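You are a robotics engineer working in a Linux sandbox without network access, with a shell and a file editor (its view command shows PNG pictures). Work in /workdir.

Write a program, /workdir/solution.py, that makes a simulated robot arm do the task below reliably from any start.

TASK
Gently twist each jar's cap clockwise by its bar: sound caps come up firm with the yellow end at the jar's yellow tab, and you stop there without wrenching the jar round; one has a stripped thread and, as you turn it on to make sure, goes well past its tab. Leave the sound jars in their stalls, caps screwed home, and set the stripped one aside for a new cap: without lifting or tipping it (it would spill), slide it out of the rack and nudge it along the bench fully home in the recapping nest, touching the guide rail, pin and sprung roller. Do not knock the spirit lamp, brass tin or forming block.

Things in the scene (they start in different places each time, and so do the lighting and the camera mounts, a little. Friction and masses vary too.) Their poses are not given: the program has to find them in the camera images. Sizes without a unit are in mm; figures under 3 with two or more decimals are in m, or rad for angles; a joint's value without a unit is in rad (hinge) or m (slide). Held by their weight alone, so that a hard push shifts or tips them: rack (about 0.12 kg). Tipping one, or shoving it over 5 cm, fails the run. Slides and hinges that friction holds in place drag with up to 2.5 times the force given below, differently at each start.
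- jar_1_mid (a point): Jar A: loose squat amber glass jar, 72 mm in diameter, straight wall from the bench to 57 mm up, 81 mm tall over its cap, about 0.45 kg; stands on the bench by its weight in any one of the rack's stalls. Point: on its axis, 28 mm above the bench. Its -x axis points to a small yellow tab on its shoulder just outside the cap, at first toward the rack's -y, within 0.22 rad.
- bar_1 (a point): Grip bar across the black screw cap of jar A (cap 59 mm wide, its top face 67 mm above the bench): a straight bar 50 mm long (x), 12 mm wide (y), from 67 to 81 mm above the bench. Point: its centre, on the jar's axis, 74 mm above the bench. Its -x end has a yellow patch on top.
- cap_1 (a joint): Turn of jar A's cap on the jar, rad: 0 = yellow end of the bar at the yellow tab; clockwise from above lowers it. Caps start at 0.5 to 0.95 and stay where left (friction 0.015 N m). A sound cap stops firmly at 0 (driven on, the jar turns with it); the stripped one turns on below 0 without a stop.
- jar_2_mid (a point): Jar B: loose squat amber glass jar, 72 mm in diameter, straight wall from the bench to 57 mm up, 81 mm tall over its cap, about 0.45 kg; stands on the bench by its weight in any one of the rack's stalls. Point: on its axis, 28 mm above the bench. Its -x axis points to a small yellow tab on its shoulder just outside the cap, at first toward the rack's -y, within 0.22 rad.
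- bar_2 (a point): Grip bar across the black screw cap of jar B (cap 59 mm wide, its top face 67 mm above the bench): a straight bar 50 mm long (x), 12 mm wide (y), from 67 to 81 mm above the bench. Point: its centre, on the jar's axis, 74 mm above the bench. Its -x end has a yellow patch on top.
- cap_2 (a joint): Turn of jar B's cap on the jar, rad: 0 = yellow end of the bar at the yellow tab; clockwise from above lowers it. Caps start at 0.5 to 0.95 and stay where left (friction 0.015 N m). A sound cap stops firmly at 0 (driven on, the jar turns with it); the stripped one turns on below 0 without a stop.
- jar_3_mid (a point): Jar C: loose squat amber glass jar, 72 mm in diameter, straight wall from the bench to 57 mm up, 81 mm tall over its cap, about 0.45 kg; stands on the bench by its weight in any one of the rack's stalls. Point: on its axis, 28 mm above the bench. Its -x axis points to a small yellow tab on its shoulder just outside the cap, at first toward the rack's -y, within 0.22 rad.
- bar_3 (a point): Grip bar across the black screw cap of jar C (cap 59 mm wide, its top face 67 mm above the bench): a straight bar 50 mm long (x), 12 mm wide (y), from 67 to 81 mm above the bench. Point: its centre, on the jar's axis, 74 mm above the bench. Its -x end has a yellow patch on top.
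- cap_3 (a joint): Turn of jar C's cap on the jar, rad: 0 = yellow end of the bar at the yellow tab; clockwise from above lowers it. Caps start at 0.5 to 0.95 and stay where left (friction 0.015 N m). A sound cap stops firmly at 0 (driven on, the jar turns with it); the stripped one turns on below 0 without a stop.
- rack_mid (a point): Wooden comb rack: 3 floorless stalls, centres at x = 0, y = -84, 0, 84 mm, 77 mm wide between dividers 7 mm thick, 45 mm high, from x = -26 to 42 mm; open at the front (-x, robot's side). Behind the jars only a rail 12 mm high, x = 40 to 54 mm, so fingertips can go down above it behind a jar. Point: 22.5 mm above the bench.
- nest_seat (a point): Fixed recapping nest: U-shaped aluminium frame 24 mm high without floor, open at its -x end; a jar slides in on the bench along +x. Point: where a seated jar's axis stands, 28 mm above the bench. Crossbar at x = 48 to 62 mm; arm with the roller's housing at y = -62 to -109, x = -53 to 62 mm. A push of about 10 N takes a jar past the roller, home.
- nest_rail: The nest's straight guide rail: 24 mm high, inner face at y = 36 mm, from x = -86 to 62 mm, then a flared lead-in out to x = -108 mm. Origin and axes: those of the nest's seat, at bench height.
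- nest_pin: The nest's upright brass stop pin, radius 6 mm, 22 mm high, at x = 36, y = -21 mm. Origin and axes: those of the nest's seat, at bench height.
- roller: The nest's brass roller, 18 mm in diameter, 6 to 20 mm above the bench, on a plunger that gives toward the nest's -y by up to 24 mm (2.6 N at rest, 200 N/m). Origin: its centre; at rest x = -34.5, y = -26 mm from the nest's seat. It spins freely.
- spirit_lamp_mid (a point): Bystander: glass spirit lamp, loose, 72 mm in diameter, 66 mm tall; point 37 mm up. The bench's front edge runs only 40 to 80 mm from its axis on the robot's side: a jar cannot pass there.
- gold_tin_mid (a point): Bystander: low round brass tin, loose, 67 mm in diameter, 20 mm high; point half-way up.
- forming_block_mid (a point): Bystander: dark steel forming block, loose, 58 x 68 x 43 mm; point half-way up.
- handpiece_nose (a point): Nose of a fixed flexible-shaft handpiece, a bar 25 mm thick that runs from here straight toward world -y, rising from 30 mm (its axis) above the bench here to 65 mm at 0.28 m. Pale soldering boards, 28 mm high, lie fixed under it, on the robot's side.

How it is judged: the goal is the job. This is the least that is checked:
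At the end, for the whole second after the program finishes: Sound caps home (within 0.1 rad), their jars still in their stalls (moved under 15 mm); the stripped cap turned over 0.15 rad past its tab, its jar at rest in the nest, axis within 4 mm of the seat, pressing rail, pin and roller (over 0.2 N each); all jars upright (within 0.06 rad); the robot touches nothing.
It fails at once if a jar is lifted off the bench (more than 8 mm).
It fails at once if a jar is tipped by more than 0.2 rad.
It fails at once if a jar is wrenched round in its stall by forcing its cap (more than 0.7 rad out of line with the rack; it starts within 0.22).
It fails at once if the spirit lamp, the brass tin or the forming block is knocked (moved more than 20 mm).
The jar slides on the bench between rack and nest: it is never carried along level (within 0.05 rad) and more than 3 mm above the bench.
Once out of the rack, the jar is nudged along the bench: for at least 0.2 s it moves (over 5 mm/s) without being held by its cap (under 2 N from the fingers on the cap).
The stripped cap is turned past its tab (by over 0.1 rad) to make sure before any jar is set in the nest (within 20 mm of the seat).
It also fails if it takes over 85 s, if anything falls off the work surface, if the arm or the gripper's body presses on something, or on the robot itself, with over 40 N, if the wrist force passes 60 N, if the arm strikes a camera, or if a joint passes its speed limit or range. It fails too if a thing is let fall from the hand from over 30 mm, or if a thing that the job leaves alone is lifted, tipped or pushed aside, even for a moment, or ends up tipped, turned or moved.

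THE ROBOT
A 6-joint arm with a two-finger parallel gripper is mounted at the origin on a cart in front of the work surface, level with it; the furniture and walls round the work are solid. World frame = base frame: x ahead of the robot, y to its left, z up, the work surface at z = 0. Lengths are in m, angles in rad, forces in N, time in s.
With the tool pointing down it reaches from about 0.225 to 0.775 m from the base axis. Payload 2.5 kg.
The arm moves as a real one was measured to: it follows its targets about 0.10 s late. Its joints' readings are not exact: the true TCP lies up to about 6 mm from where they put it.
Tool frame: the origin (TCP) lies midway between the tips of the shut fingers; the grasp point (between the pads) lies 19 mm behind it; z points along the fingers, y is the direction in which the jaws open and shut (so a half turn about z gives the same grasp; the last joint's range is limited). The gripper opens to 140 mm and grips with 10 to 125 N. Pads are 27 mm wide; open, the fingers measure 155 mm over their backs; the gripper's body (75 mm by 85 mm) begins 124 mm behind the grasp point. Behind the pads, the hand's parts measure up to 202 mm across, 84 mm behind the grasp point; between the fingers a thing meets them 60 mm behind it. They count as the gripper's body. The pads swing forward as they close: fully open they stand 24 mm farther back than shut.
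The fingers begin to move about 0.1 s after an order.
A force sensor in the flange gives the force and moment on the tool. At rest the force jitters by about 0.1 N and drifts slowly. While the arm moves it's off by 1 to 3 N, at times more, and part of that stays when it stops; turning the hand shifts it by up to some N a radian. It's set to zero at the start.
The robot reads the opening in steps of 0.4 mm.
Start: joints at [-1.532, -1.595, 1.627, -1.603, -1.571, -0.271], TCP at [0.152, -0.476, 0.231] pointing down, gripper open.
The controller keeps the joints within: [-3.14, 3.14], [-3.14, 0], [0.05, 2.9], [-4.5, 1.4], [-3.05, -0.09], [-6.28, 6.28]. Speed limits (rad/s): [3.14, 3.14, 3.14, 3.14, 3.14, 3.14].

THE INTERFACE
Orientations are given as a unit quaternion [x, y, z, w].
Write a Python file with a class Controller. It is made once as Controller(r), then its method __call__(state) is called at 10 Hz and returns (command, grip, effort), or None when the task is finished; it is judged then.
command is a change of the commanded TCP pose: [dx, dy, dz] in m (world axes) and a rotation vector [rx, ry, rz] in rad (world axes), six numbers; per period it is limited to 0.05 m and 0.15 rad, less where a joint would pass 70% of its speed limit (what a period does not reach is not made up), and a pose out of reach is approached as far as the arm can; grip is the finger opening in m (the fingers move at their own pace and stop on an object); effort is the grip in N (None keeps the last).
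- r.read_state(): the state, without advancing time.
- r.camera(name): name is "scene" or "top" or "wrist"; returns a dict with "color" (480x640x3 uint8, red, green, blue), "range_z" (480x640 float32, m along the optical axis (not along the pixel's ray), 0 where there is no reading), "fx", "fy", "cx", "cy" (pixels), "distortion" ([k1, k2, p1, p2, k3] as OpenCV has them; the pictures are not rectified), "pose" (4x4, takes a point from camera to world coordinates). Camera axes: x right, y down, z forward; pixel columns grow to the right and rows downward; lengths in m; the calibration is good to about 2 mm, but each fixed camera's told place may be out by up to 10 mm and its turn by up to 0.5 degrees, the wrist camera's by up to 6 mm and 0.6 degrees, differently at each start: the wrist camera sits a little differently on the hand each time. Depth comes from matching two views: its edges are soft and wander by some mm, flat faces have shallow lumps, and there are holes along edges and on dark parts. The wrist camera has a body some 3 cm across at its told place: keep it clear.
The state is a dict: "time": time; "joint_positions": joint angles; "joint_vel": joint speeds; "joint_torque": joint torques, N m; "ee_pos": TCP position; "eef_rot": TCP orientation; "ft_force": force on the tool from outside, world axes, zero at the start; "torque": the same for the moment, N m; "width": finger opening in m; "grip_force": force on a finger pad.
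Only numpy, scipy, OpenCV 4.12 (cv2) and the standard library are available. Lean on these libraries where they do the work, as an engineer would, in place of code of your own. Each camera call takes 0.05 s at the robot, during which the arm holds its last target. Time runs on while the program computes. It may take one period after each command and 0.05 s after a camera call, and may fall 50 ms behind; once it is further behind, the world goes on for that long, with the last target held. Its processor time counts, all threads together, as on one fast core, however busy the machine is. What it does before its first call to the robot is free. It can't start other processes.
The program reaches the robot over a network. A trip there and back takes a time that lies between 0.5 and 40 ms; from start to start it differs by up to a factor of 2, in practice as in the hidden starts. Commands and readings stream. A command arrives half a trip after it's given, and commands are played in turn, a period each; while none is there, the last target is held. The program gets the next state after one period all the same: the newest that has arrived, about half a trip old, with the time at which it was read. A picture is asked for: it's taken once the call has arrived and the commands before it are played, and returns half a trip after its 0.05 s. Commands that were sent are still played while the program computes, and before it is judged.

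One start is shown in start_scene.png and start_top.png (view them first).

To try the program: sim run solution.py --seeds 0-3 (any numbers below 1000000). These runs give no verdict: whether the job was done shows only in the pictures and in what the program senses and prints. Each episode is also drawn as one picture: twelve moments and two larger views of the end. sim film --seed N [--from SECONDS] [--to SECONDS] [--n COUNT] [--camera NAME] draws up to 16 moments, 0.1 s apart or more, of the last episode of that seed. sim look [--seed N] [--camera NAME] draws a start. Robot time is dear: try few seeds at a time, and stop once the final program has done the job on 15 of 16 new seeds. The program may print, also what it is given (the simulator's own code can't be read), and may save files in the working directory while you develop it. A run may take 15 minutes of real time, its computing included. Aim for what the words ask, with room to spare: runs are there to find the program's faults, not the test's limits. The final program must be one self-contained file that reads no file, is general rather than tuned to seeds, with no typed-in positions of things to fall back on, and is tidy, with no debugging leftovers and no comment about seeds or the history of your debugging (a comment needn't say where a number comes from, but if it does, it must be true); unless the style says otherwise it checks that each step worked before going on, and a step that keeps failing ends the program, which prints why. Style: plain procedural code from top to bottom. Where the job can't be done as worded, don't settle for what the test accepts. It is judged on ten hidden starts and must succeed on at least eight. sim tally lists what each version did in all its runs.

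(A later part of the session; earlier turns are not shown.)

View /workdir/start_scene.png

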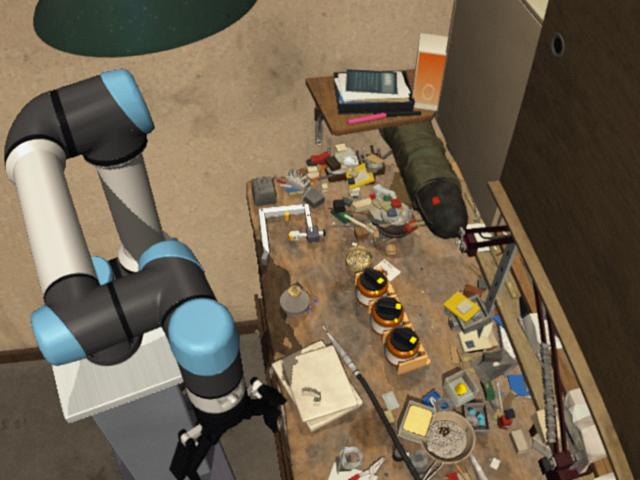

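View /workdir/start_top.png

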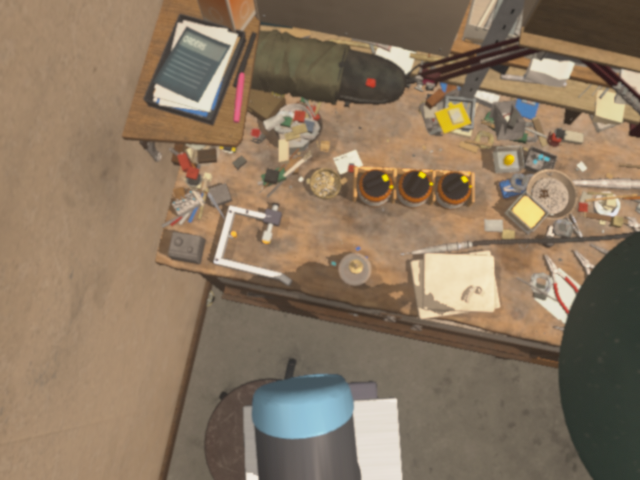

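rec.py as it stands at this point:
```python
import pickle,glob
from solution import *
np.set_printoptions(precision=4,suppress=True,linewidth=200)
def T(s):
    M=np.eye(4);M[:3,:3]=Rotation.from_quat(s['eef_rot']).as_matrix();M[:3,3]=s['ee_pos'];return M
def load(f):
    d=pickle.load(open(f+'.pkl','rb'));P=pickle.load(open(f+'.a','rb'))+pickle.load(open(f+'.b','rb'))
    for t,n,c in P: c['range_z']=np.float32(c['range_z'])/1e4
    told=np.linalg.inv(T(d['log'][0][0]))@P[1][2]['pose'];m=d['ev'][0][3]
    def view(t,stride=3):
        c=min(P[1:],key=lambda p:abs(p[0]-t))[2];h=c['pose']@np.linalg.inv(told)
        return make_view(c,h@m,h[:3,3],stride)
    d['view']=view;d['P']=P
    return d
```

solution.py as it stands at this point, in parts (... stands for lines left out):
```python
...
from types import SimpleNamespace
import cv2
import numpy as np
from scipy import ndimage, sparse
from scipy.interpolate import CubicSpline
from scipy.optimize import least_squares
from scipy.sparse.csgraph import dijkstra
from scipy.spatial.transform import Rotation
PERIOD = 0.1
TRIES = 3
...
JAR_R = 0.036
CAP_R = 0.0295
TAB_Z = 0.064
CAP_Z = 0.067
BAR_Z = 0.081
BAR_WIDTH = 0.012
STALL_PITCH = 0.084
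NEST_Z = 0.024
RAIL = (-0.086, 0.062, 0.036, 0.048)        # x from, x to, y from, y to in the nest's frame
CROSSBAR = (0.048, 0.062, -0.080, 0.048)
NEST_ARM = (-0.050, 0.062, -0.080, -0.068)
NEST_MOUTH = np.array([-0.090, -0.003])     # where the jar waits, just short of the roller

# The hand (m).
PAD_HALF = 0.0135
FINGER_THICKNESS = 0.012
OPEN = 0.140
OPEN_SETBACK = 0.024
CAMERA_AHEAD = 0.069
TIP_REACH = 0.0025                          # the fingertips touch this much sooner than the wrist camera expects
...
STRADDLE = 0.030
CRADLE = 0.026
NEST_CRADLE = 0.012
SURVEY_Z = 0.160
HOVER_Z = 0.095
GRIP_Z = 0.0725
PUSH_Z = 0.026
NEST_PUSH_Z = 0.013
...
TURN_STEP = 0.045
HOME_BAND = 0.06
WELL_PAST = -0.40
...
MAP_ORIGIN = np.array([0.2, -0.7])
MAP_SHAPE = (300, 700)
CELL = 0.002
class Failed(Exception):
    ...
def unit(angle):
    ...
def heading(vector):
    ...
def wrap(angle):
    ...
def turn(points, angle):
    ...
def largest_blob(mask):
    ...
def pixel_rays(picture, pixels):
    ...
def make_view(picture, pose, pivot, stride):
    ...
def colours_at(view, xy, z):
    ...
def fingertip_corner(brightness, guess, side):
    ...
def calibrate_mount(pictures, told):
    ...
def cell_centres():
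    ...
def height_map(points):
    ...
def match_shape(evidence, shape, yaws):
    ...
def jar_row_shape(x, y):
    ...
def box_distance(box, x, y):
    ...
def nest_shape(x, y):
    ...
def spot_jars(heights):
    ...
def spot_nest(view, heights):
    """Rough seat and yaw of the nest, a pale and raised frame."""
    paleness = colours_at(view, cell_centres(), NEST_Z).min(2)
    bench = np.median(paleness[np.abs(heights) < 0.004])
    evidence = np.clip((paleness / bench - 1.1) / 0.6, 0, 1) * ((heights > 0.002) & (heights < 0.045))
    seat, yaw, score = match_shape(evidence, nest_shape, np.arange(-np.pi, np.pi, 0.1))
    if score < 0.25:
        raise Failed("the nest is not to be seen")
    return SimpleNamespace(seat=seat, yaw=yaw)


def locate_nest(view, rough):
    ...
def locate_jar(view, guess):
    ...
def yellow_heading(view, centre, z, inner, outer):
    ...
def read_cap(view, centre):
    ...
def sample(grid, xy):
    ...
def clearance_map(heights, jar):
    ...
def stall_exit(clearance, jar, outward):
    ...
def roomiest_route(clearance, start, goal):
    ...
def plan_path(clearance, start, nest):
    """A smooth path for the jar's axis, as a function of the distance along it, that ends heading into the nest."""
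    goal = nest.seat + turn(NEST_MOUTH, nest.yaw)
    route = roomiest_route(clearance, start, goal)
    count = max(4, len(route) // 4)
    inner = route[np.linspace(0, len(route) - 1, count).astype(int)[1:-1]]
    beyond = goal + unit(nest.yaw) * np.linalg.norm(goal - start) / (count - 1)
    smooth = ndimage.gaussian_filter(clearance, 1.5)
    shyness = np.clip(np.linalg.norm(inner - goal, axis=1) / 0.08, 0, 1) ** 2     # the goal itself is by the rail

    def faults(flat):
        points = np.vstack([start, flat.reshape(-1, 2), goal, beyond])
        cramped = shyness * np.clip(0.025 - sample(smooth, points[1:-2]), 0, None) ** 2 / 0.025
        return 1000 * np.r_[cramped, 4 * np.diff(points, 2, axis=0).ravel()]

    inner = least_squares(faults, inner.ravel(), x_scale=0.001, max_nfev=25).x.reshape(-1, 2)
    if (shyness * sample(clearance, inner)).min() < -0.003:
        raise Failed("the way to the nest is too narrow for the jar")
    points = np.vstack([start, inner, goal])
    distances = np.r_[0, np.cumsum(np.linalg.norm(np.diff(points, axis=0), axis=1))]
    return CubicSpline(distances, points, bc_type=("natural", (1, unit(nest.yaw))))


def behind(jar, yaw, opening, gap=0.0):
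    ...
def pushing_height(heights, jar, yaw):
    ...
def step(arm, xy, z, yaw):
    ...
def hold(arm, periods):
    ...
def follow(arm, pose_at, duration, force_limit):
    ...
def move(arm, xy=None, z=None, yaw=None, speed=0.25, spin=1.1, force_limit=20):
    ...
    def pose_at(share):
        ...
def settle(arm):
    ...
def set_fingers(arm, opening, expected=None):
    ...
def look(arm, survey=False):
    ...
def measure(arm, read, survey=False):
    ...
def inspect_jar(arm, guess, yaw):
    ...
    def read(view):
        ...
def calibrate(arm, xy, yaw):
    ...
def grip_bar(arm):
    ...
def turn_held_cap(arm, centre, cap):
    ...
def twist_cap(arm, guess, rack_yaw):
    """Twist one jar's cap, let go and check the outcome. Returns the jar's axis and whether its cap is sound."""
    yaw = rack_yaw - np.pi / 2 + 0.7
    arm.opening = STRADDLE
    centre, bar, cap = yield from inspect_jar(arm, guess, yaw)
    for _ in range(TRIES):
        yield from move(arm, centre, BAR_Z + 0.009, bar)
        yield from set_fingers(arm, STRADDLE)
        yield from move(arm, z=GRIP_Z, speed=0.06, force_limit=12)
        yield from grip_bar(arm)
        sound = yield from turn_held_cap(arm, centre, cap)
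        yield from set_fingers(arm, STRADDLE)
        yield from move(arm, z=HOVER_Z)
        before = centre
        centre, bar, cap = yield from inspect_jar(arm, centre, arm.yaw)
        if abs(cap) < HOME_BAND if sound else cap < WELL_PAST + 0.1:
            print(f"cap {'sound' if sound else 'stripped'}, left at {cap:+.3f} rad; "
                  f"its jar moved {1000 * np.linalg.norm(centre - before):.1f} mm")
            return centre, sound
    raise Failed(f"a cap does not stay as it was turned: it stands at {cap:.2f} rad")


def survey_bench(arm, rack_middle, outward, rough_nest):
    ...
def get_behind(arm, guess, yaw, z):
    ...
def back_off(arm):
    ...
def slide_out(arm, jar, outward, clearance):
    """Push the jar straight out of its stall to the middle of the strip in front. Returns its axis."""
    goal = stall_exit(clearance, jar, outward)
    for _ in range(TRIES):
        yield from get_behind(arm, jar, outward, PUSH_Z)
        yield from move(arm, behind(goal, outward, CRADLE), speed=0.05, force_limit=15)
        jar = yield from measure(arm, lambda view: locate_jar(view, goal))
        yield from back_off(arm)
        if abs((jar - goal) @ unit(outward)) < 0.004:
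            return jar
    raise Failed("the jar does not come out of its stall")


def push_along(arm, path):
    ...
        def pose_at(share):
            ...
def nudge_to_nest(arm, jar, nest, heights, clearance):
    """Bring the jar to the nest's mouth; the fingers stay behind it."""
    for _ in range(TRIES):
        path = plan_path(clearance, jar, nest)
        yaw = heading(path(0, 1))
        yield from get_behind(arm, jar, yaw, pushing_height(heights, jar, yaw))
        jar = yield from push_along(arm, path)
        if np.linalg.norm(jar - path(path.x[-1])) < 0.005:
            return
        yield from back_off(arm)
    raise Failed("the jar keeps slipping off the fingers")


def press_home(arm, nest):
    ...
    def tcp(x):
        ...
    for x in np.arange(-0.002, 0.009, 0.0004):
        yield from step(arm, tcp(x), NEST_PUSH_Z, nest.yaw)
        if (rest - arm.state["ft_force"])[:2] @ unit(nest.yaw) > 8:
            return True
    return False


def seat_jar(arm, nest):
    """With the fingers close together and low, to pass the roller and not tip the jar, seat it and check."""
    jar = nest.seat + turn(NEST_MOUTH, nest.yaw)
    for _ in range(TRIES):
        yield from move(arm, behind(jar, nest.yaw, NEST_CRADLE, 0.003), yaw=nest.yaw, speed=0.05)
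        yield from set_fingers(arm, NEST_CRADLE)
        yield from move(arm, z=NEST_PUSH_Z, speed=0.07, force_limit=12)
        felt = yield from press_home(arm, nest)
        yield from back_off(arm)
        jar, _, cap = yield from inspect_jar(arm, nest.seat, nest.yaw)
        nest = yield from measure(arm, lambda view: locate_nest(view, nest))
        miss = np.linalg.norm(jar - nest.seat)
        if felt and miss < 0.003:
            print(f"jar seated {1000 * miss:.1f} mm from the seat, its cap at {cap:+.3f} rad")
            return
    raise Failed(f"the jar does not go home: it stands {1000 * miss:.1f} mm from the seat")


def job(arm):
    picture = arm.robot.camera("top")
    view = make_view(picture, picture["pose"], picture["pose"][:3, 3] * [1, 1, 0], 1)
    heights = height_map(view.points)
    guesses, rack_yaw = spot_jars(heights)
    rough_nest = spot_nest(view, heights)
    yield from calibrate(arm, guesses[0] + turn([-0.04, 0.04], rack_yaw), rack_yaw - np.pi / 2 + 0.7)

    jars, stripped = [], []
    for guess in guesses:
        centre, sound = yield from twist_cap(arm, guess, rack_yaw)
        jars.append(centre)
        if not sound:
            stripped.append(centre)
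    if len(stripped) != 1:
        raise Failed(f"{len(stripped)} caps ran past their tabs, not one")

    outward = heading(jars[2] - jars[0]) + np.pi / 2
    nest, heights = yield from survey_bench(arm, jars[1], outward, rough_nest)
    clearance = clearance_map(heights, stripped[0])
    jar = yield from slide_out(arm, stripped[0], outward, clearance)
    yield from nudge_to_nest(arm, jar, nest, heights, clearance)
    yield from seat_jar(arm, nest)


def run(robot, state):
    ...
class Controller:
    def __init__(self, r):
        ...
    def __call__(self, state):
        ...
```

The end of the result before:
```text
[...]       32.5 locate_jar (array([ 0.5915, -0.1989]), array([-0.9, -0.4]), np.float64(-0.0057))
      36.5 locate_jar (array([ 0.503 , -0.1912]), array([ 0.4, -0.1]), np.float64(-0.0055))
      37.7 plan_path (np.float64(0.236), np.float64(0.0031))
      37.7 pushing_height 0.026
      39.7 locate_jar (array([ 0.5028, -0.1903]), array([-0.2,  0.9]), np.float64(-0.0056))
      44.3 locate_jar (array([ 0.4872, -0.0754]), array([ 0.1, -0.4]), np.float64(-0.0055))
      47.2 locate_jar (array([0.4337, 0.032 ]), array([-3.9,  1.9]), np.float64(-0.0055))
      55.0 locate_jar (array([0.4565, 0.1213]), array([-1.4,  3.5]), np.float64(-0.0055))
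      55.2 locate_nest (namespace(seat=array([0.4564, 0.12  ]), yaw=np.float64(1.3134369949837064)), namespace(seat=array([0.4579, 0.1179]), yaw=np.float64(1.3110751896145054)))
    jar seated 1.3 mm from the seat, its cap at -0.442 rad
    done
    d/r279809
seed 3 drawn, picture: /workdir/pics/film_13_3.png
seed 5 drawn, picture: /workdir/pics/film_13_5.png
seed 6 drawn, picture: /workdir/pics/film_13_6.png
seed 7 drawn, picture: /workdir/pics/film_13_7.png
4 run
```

```bash
cd /workdir; mkdir -p lk; for s in $(seq 100 147); do f=$(sim look --seed $s --camera top | awk '{print $2}'); mv $f lk/$s.png; done; cat > t6.py <<'E'
from rec import *
d=pickle.load(open('d/s0.pkl','rb'));c=d['top'];ims=[]
for s in range(100,148):
    p=dict(c,color=cv2.imread(f'lk/{s}.png')[...,::-1].copy());v=make_view(p,c['pose'],c['pose'][:3,3]*[1,1,0],2)
    pal=colours_at(v,cell_centres(),NEST_Z).min(2);C=cell_centres()
    reg=(abs(C[...,0]-.47)<.13)&(abs(C[...,1]-.1)<.15)
    ev=np.clip((pal/np.median(pal[reg])-1.1)/.6,0,1)*reg
    seat,yaw,sc=match_shape(ev,nest_shape,np.arange(1,2.2,.04))
    g=np.moveaxis(np.indices((210,500)),0,-1)*.00125
    o=colours_at(v,np.array([.62,.2])-g,.024)[...,::-1].astype('u1').copy()
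    px=lambda q:(int((.2-q[1])/.00125),int((.62-q[0])/.00125))
    cv2.polylines(o,[np.array([px(seat+turn(q,yaw)) for q in[(-.156,-.02),(-.156,.016),(-.129,.016),(-.129,-.02)]])],True,(0,255,0))
    cv2.putText(o,'%d %.2f %.2f'%(s,sc,yaw),(0,12),0,.45,(255,255,255));ims.append(o)
cv2.imwrite('m.png',np.vstack([np.hstack(ims[i:i+4]) for i in range(0,24,4)]))
cv2.imwrite('m1.png',np.vstack([np.hstack(ims[i:i+4]) for i in range(24,48,4)]))
E
python3 t6.py
```

View /workdir/m.png

View /workdir/m1.png

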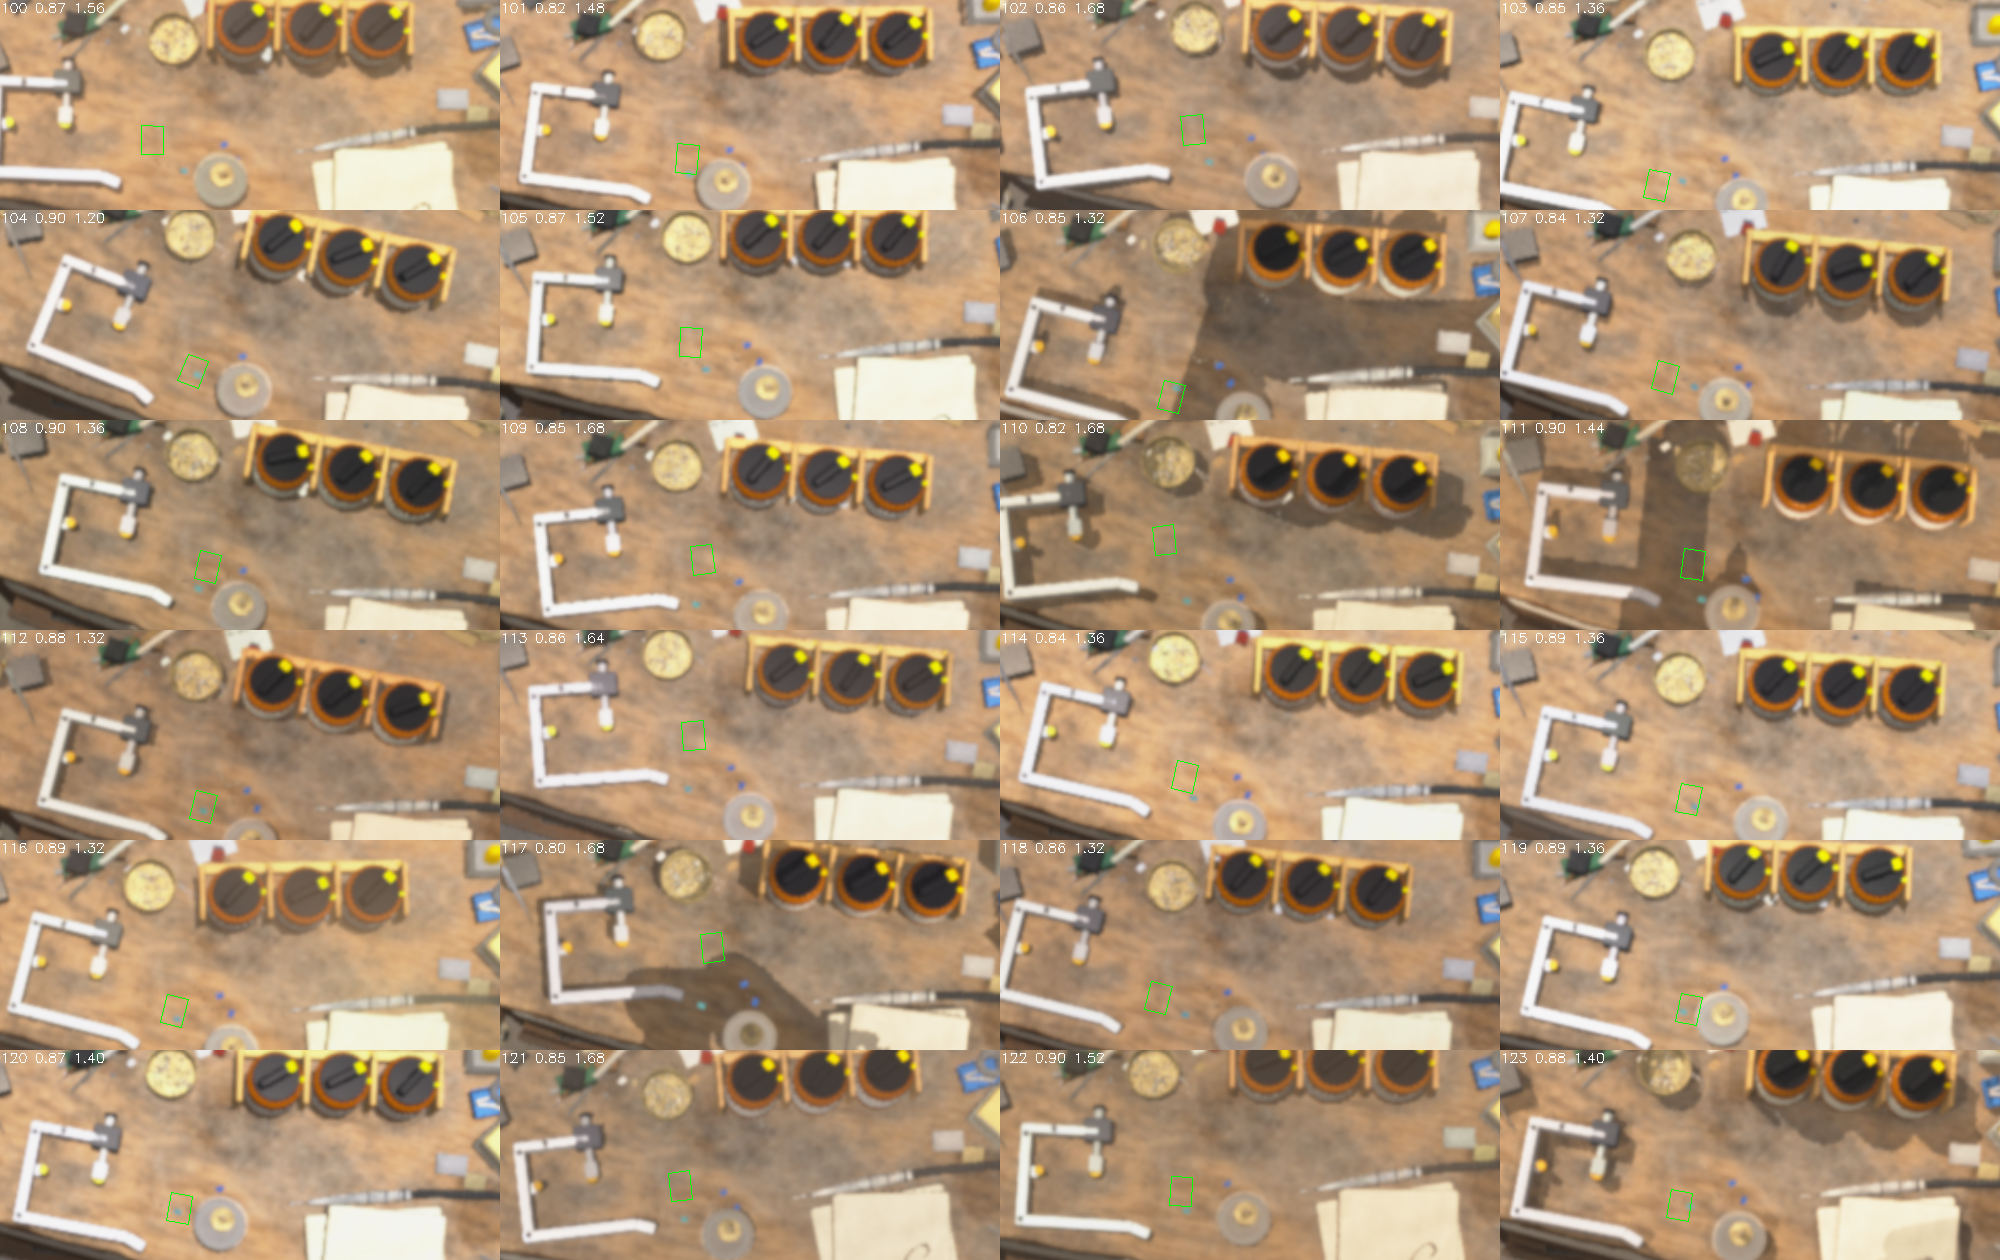

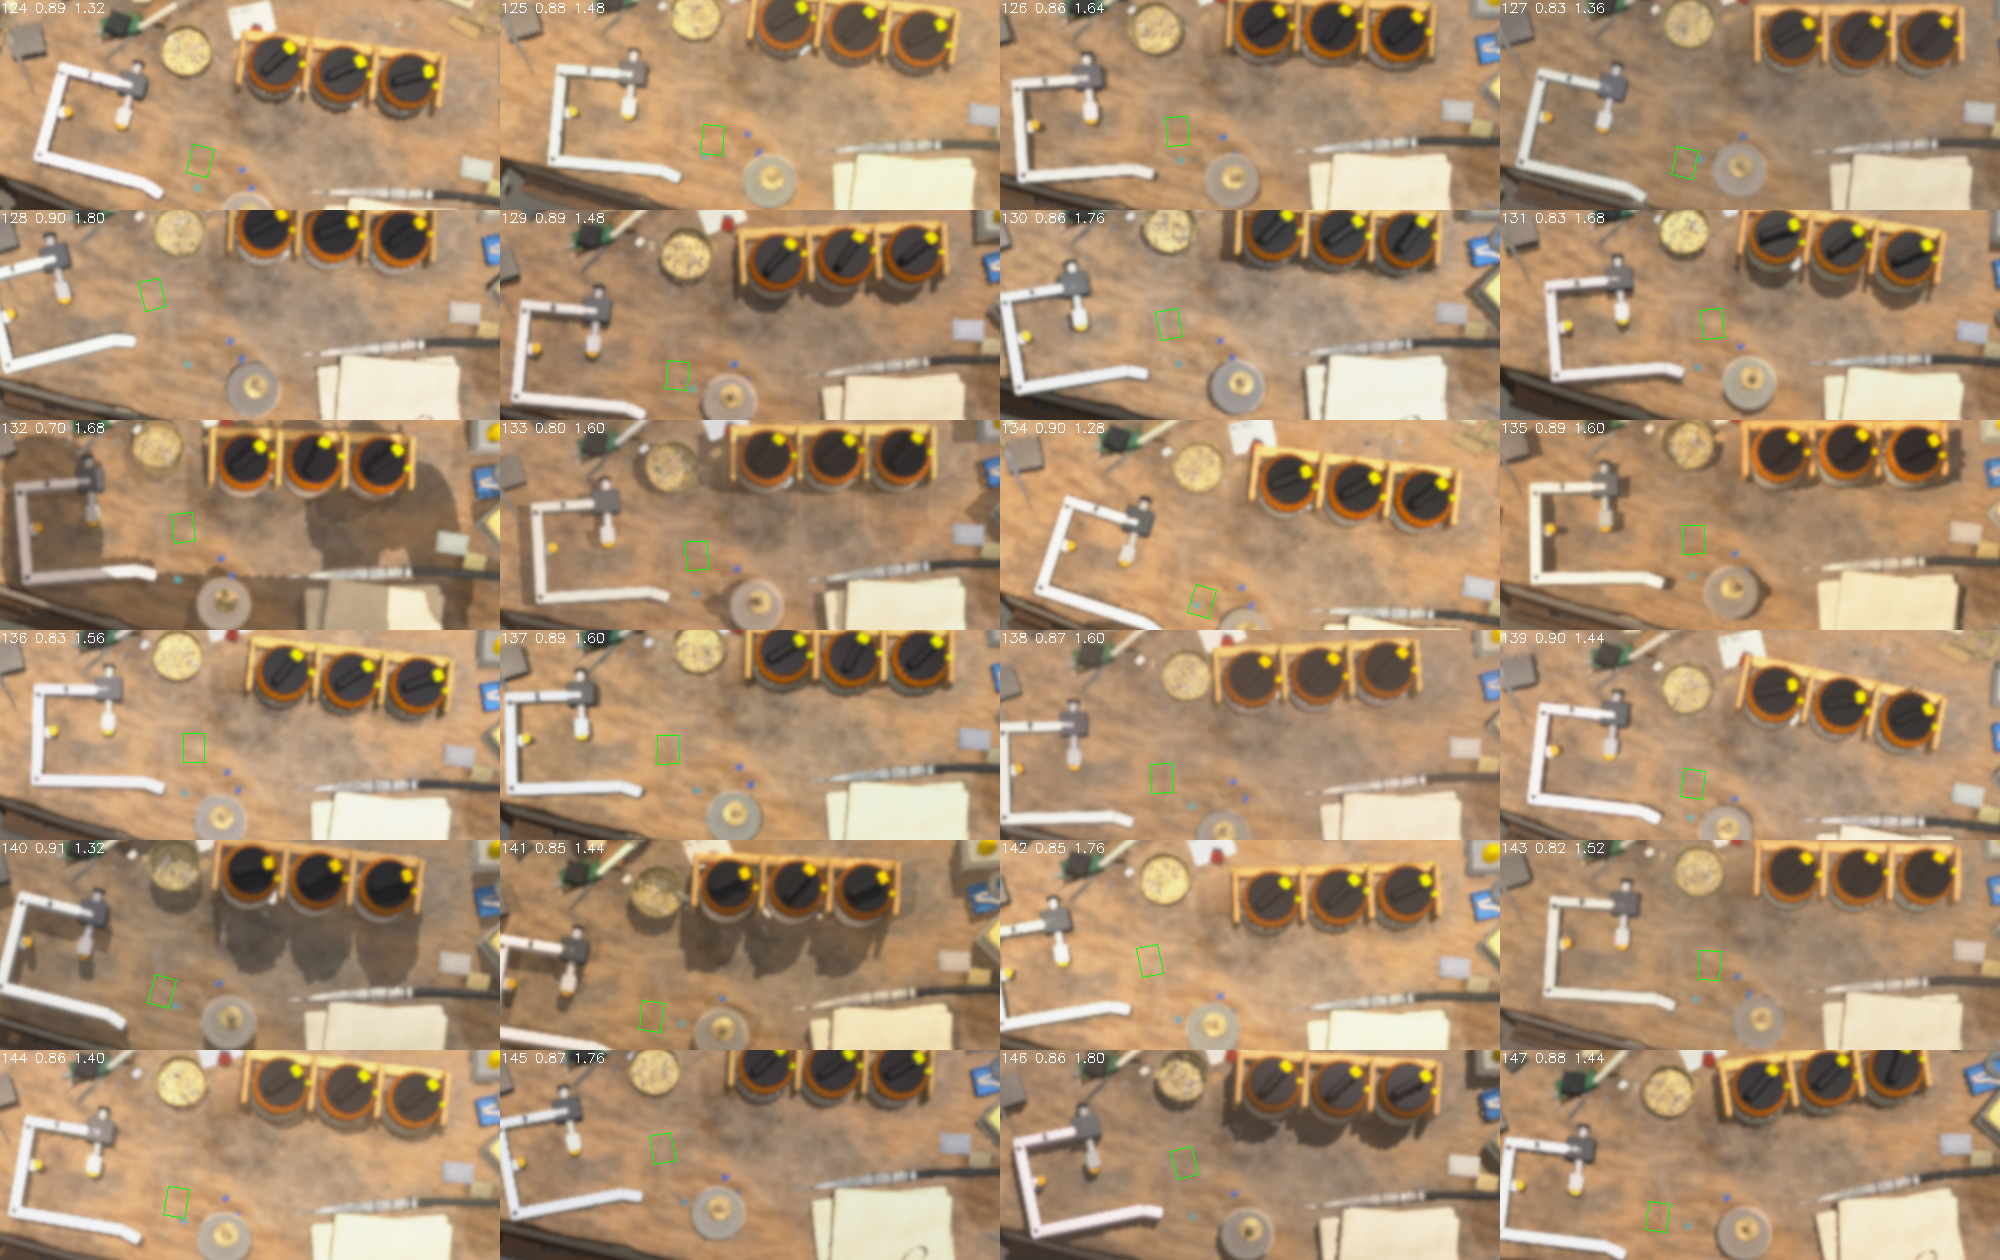

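```bash
cd /workdir; python3 - <<'E'
s=open('solution.py').read()
def rep(a,b):
    global s
    assert s.count(a)==1,a
    s=s.replace(a,b)
rep("np.array([-0.090, -0.003])","np.array([-0.076, -0.003])")
rep('''    bench = np.median(paleness[np.abs(heights) < 0.004])
    evidence = np.clip((paleness / bench - 1.1) / 0.6, 0, 1) * ((heights > 0.002) & (heights < 0.045))
''','''    surroundings = cv2.medianBlur(np.uint8(paleness), 25) + 1.0
    evidence = np.clip((paleness / surroundings - 1.1) / 0.6, 0, 1) * ((heights > 0.002) & (heights < 0.045))
''')
rep('''as a function of the distance along it, that ends heading into the nest."""''','''as a function of the distance along it, to the nest's mouth."""''')
rep('''    beyond = goal + unit(nest.yaw) * np.linalg.norm(goal - start) / (count - 1)
''','')
rep("flat.reshape(-1, 2), goal, beyond])","flat.reshape(-1, 2), goal])")
rep("points[1:-2]","points[1:-1]")
rep('''bc_type=("natural", (1, unit(nest.yaw))))''','''bc_type="natural")''')
rep('''    """Bring the jar to the nest's mouth; the fingers stay behind it."""''','''    """Bring the jar to the nest's mouth and leave the fingers just behind it. Returns its axis."""''')
rep('''        if np.linalg.norm(jar - path(path.x[-1])) < 0.005:
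            return
''','''        if np.linalg.norm(jar - path(path.x[-1])) < 0.005:
            yield from move(arm, behind(jar, arm.yaw, CRADLE, 0.005), speed=0.03)
            return jar
''')
rep('''def seat_jar(arm, nest):''','''def seat_jar(arm, jar, nest):''')
rep('''    jar = nest.seat + turn(NEST_MOUTH, nest.yaw)
    for _ in range(TRIES):
        yield from move(arm, behind(jar, nest.yaw, NEST_CRADLE, 0.003), yaw=nest.yaw, speed=0.05)
        yield from set_fingers(arm, NEST_CRADLE)
''','''    for _ in range(TRIES):
        yield from set_fingers(arm, NEST_CRADLE)
        yield from move(arm, behind(jar, nest.yaw, NEST_CRADLE, 0.003), yaw=nest.yaw, speed=0.05)
''')
rep('''    yield from nudge_to_nest(arm, jar, nest, heights, clearance)
    yield from seat_jar(arm, nest)''','''    jar = yield from nudge_to_nest(arm, jar, nest, heights, clearance)
    yield from seat_jar(arm, jar, nest)''')
rep("behind(jar, arm.yaw, CRADLE, 0.005), speed=0.03)","behind(jar, arm.yaw, NEST_CRADLE, 0.005), speed=0.03)")
open('solution.py','w').write(s)
E
cat > t7.py <<'E'
from rec import *
import solution
d=pickle.load(open('d/s0.pkl','rb'));c=d['top']
ms=solution.match_shape
def spy(*a):
    o=ms(*a);print('(%.2f %.2f %.1f %.2f)'%(*o[0],o[1],o[2]),end=' ');return o
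solution.match_shape=spy
for s in range(100,148):
    p=dict(c,color=cv2.imread(f'lk/{s}.png')[...,::-1].copy());v=make_view(p,c['pose'],c['pose'][:3,3]*[1,1,0],2)
    spot_nest(v,np.full(MAP_SHAPE,.02))
print()
for f in glob.glob('d/r*.pkl'):
    c=load(f[:-4])['P'][0][2];v=make_view(c,c['pose'],c['pose'][:3,3]*[1,1,0],1);h=height_map(v.points);spot_jars(h);spot_nest(v,h);print()
E
python3 t7.py; python3 t3.py | grep -v names
```

```text
(0.44 0.15 1.6 0.84) (0.43 0.11 1.5 0.82) (0.44 0.10 1.7 0.83) (0.42 0.14 1.4 0.82) (0.47 0.09 1.2 0.84) (0.46 0.10 1.6 0.82) (0.42 0.12 1.4 0.77) (0.44 0.13 1.4 0.79) (0.46 0.08 1.4 0.88) (0.43 0.09 1.7 0.83) (0.45 0.14 1.7 0.81) (0.46 0.10 1.5 0.87) (0.43 0.08 1.4 0.83) (0.48 0.10 1.7 0.83) (0.46 0.11 1.4 0.80) (0.44 0.10 1.4 0.86) (0.44 0.12 1.4 0.83) (0.47 0.08 1.7 0.85) (0.46 0.14 1.4 0.83) (0.44 0.10 1.4 0.87) (0.44 0.12 1.4 0.84) (0.43 0.12 1.7 0.80) (0.45 0.12 1.6 0.86) (0.45 0.12 1.4 0.82) (0.45 0.09 1.4 0.84) (0.46 0.08 1.5 0.84) (0.44 0.12 1.7 0.85) (0.44 0.11 1.4 0.80) (0.48 0.15 1.9 0.84) (0.42 0.12 1.5 0.86) (0.45 0.13 1.8 0.84) (0.46 0.08 1.7 0.81) (0.47 0.11 1.7 0.83) (0.44 0.10 1.7 0.78) (0.43 0.08 1.3 0.89) (0.46 0.10 1.7 0.80) (0.47 0.10 1.6 0.79) (0.46 0.13 1.7 0.81) (0.43 0.14 1.7 0.77) (0.44 0.10 1.5 0.89) (0.46 0.14 1.4 0.88) (0.42 0.15 1.5 0.80) (0.44 0.15 1.8 0.83) (0.47 0.08 1.6 0.78) (0.45 0.12 1.4 0.79) (0.47 0.14 1.8 0.85) (0.44 0.11 1.8 0.84) (0.43 0.14 1.5 0.84) 
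(0.58 -0.21 0.0 0.97) (0.48 0.11 1.7 0.84) 
(0.60 -0.20 -0.1 0.97) (0.46 0.12 1.3 0.85) 
(0.59 -0.23 0.0 0.97) (0.48 0.09 1.6 0.81) 
(0.58 -0.25 0.0 0.98) (0.46 0.13 1.5 0.72) 
[-0.082 -0.   ] 0.02971172332763672 0.0093 [1.6  1.63 1.67 1.67 1.63 1.6  1.58 1.58 1.61 1.66 1.7  1.74 1.77 1.79] 0.026
[-0.088 -0.   ] 0.022724628448486328 0.0045 [1.57 1.57 1.57 1.58 1.58 1.59 1.61 1.64 1.67 1.7  1.73 1.76 1.78 1.78] 0.026
[-0.079 -0.   ] 0.01586627960205078 0.0013 [1.65 1.65 1.66 1.67 1.68 1.7  1.71 1.73 1.74 1.76 1.78 1.79 1.8  1.8 ] 0.026
[-0.0776  0.0078] 0.03221702575683594 0.0084 [1.56 1.58 1.61 1.62 1.62 1.64 1.67 1.7  1.75 1.78 1.81 1.83 1.84 1.85] 0.026
[-0.0886  0.0089] 0.019239187240600586 0.0181 [1.62 1.62 1.63 1.65 1.67 1.7  1.73 1.76 1.79 1.81 1.82 1.83 1.84 1.84] 0.026
[-0.0975  0.0098] 0.011786699295043945 0.0171 [1.76 1.76 1.76 1.77 1.78 1.79 1.79 1.8  1.81 1.81 1.81 1.82 1.82 1.82] 0.026
```

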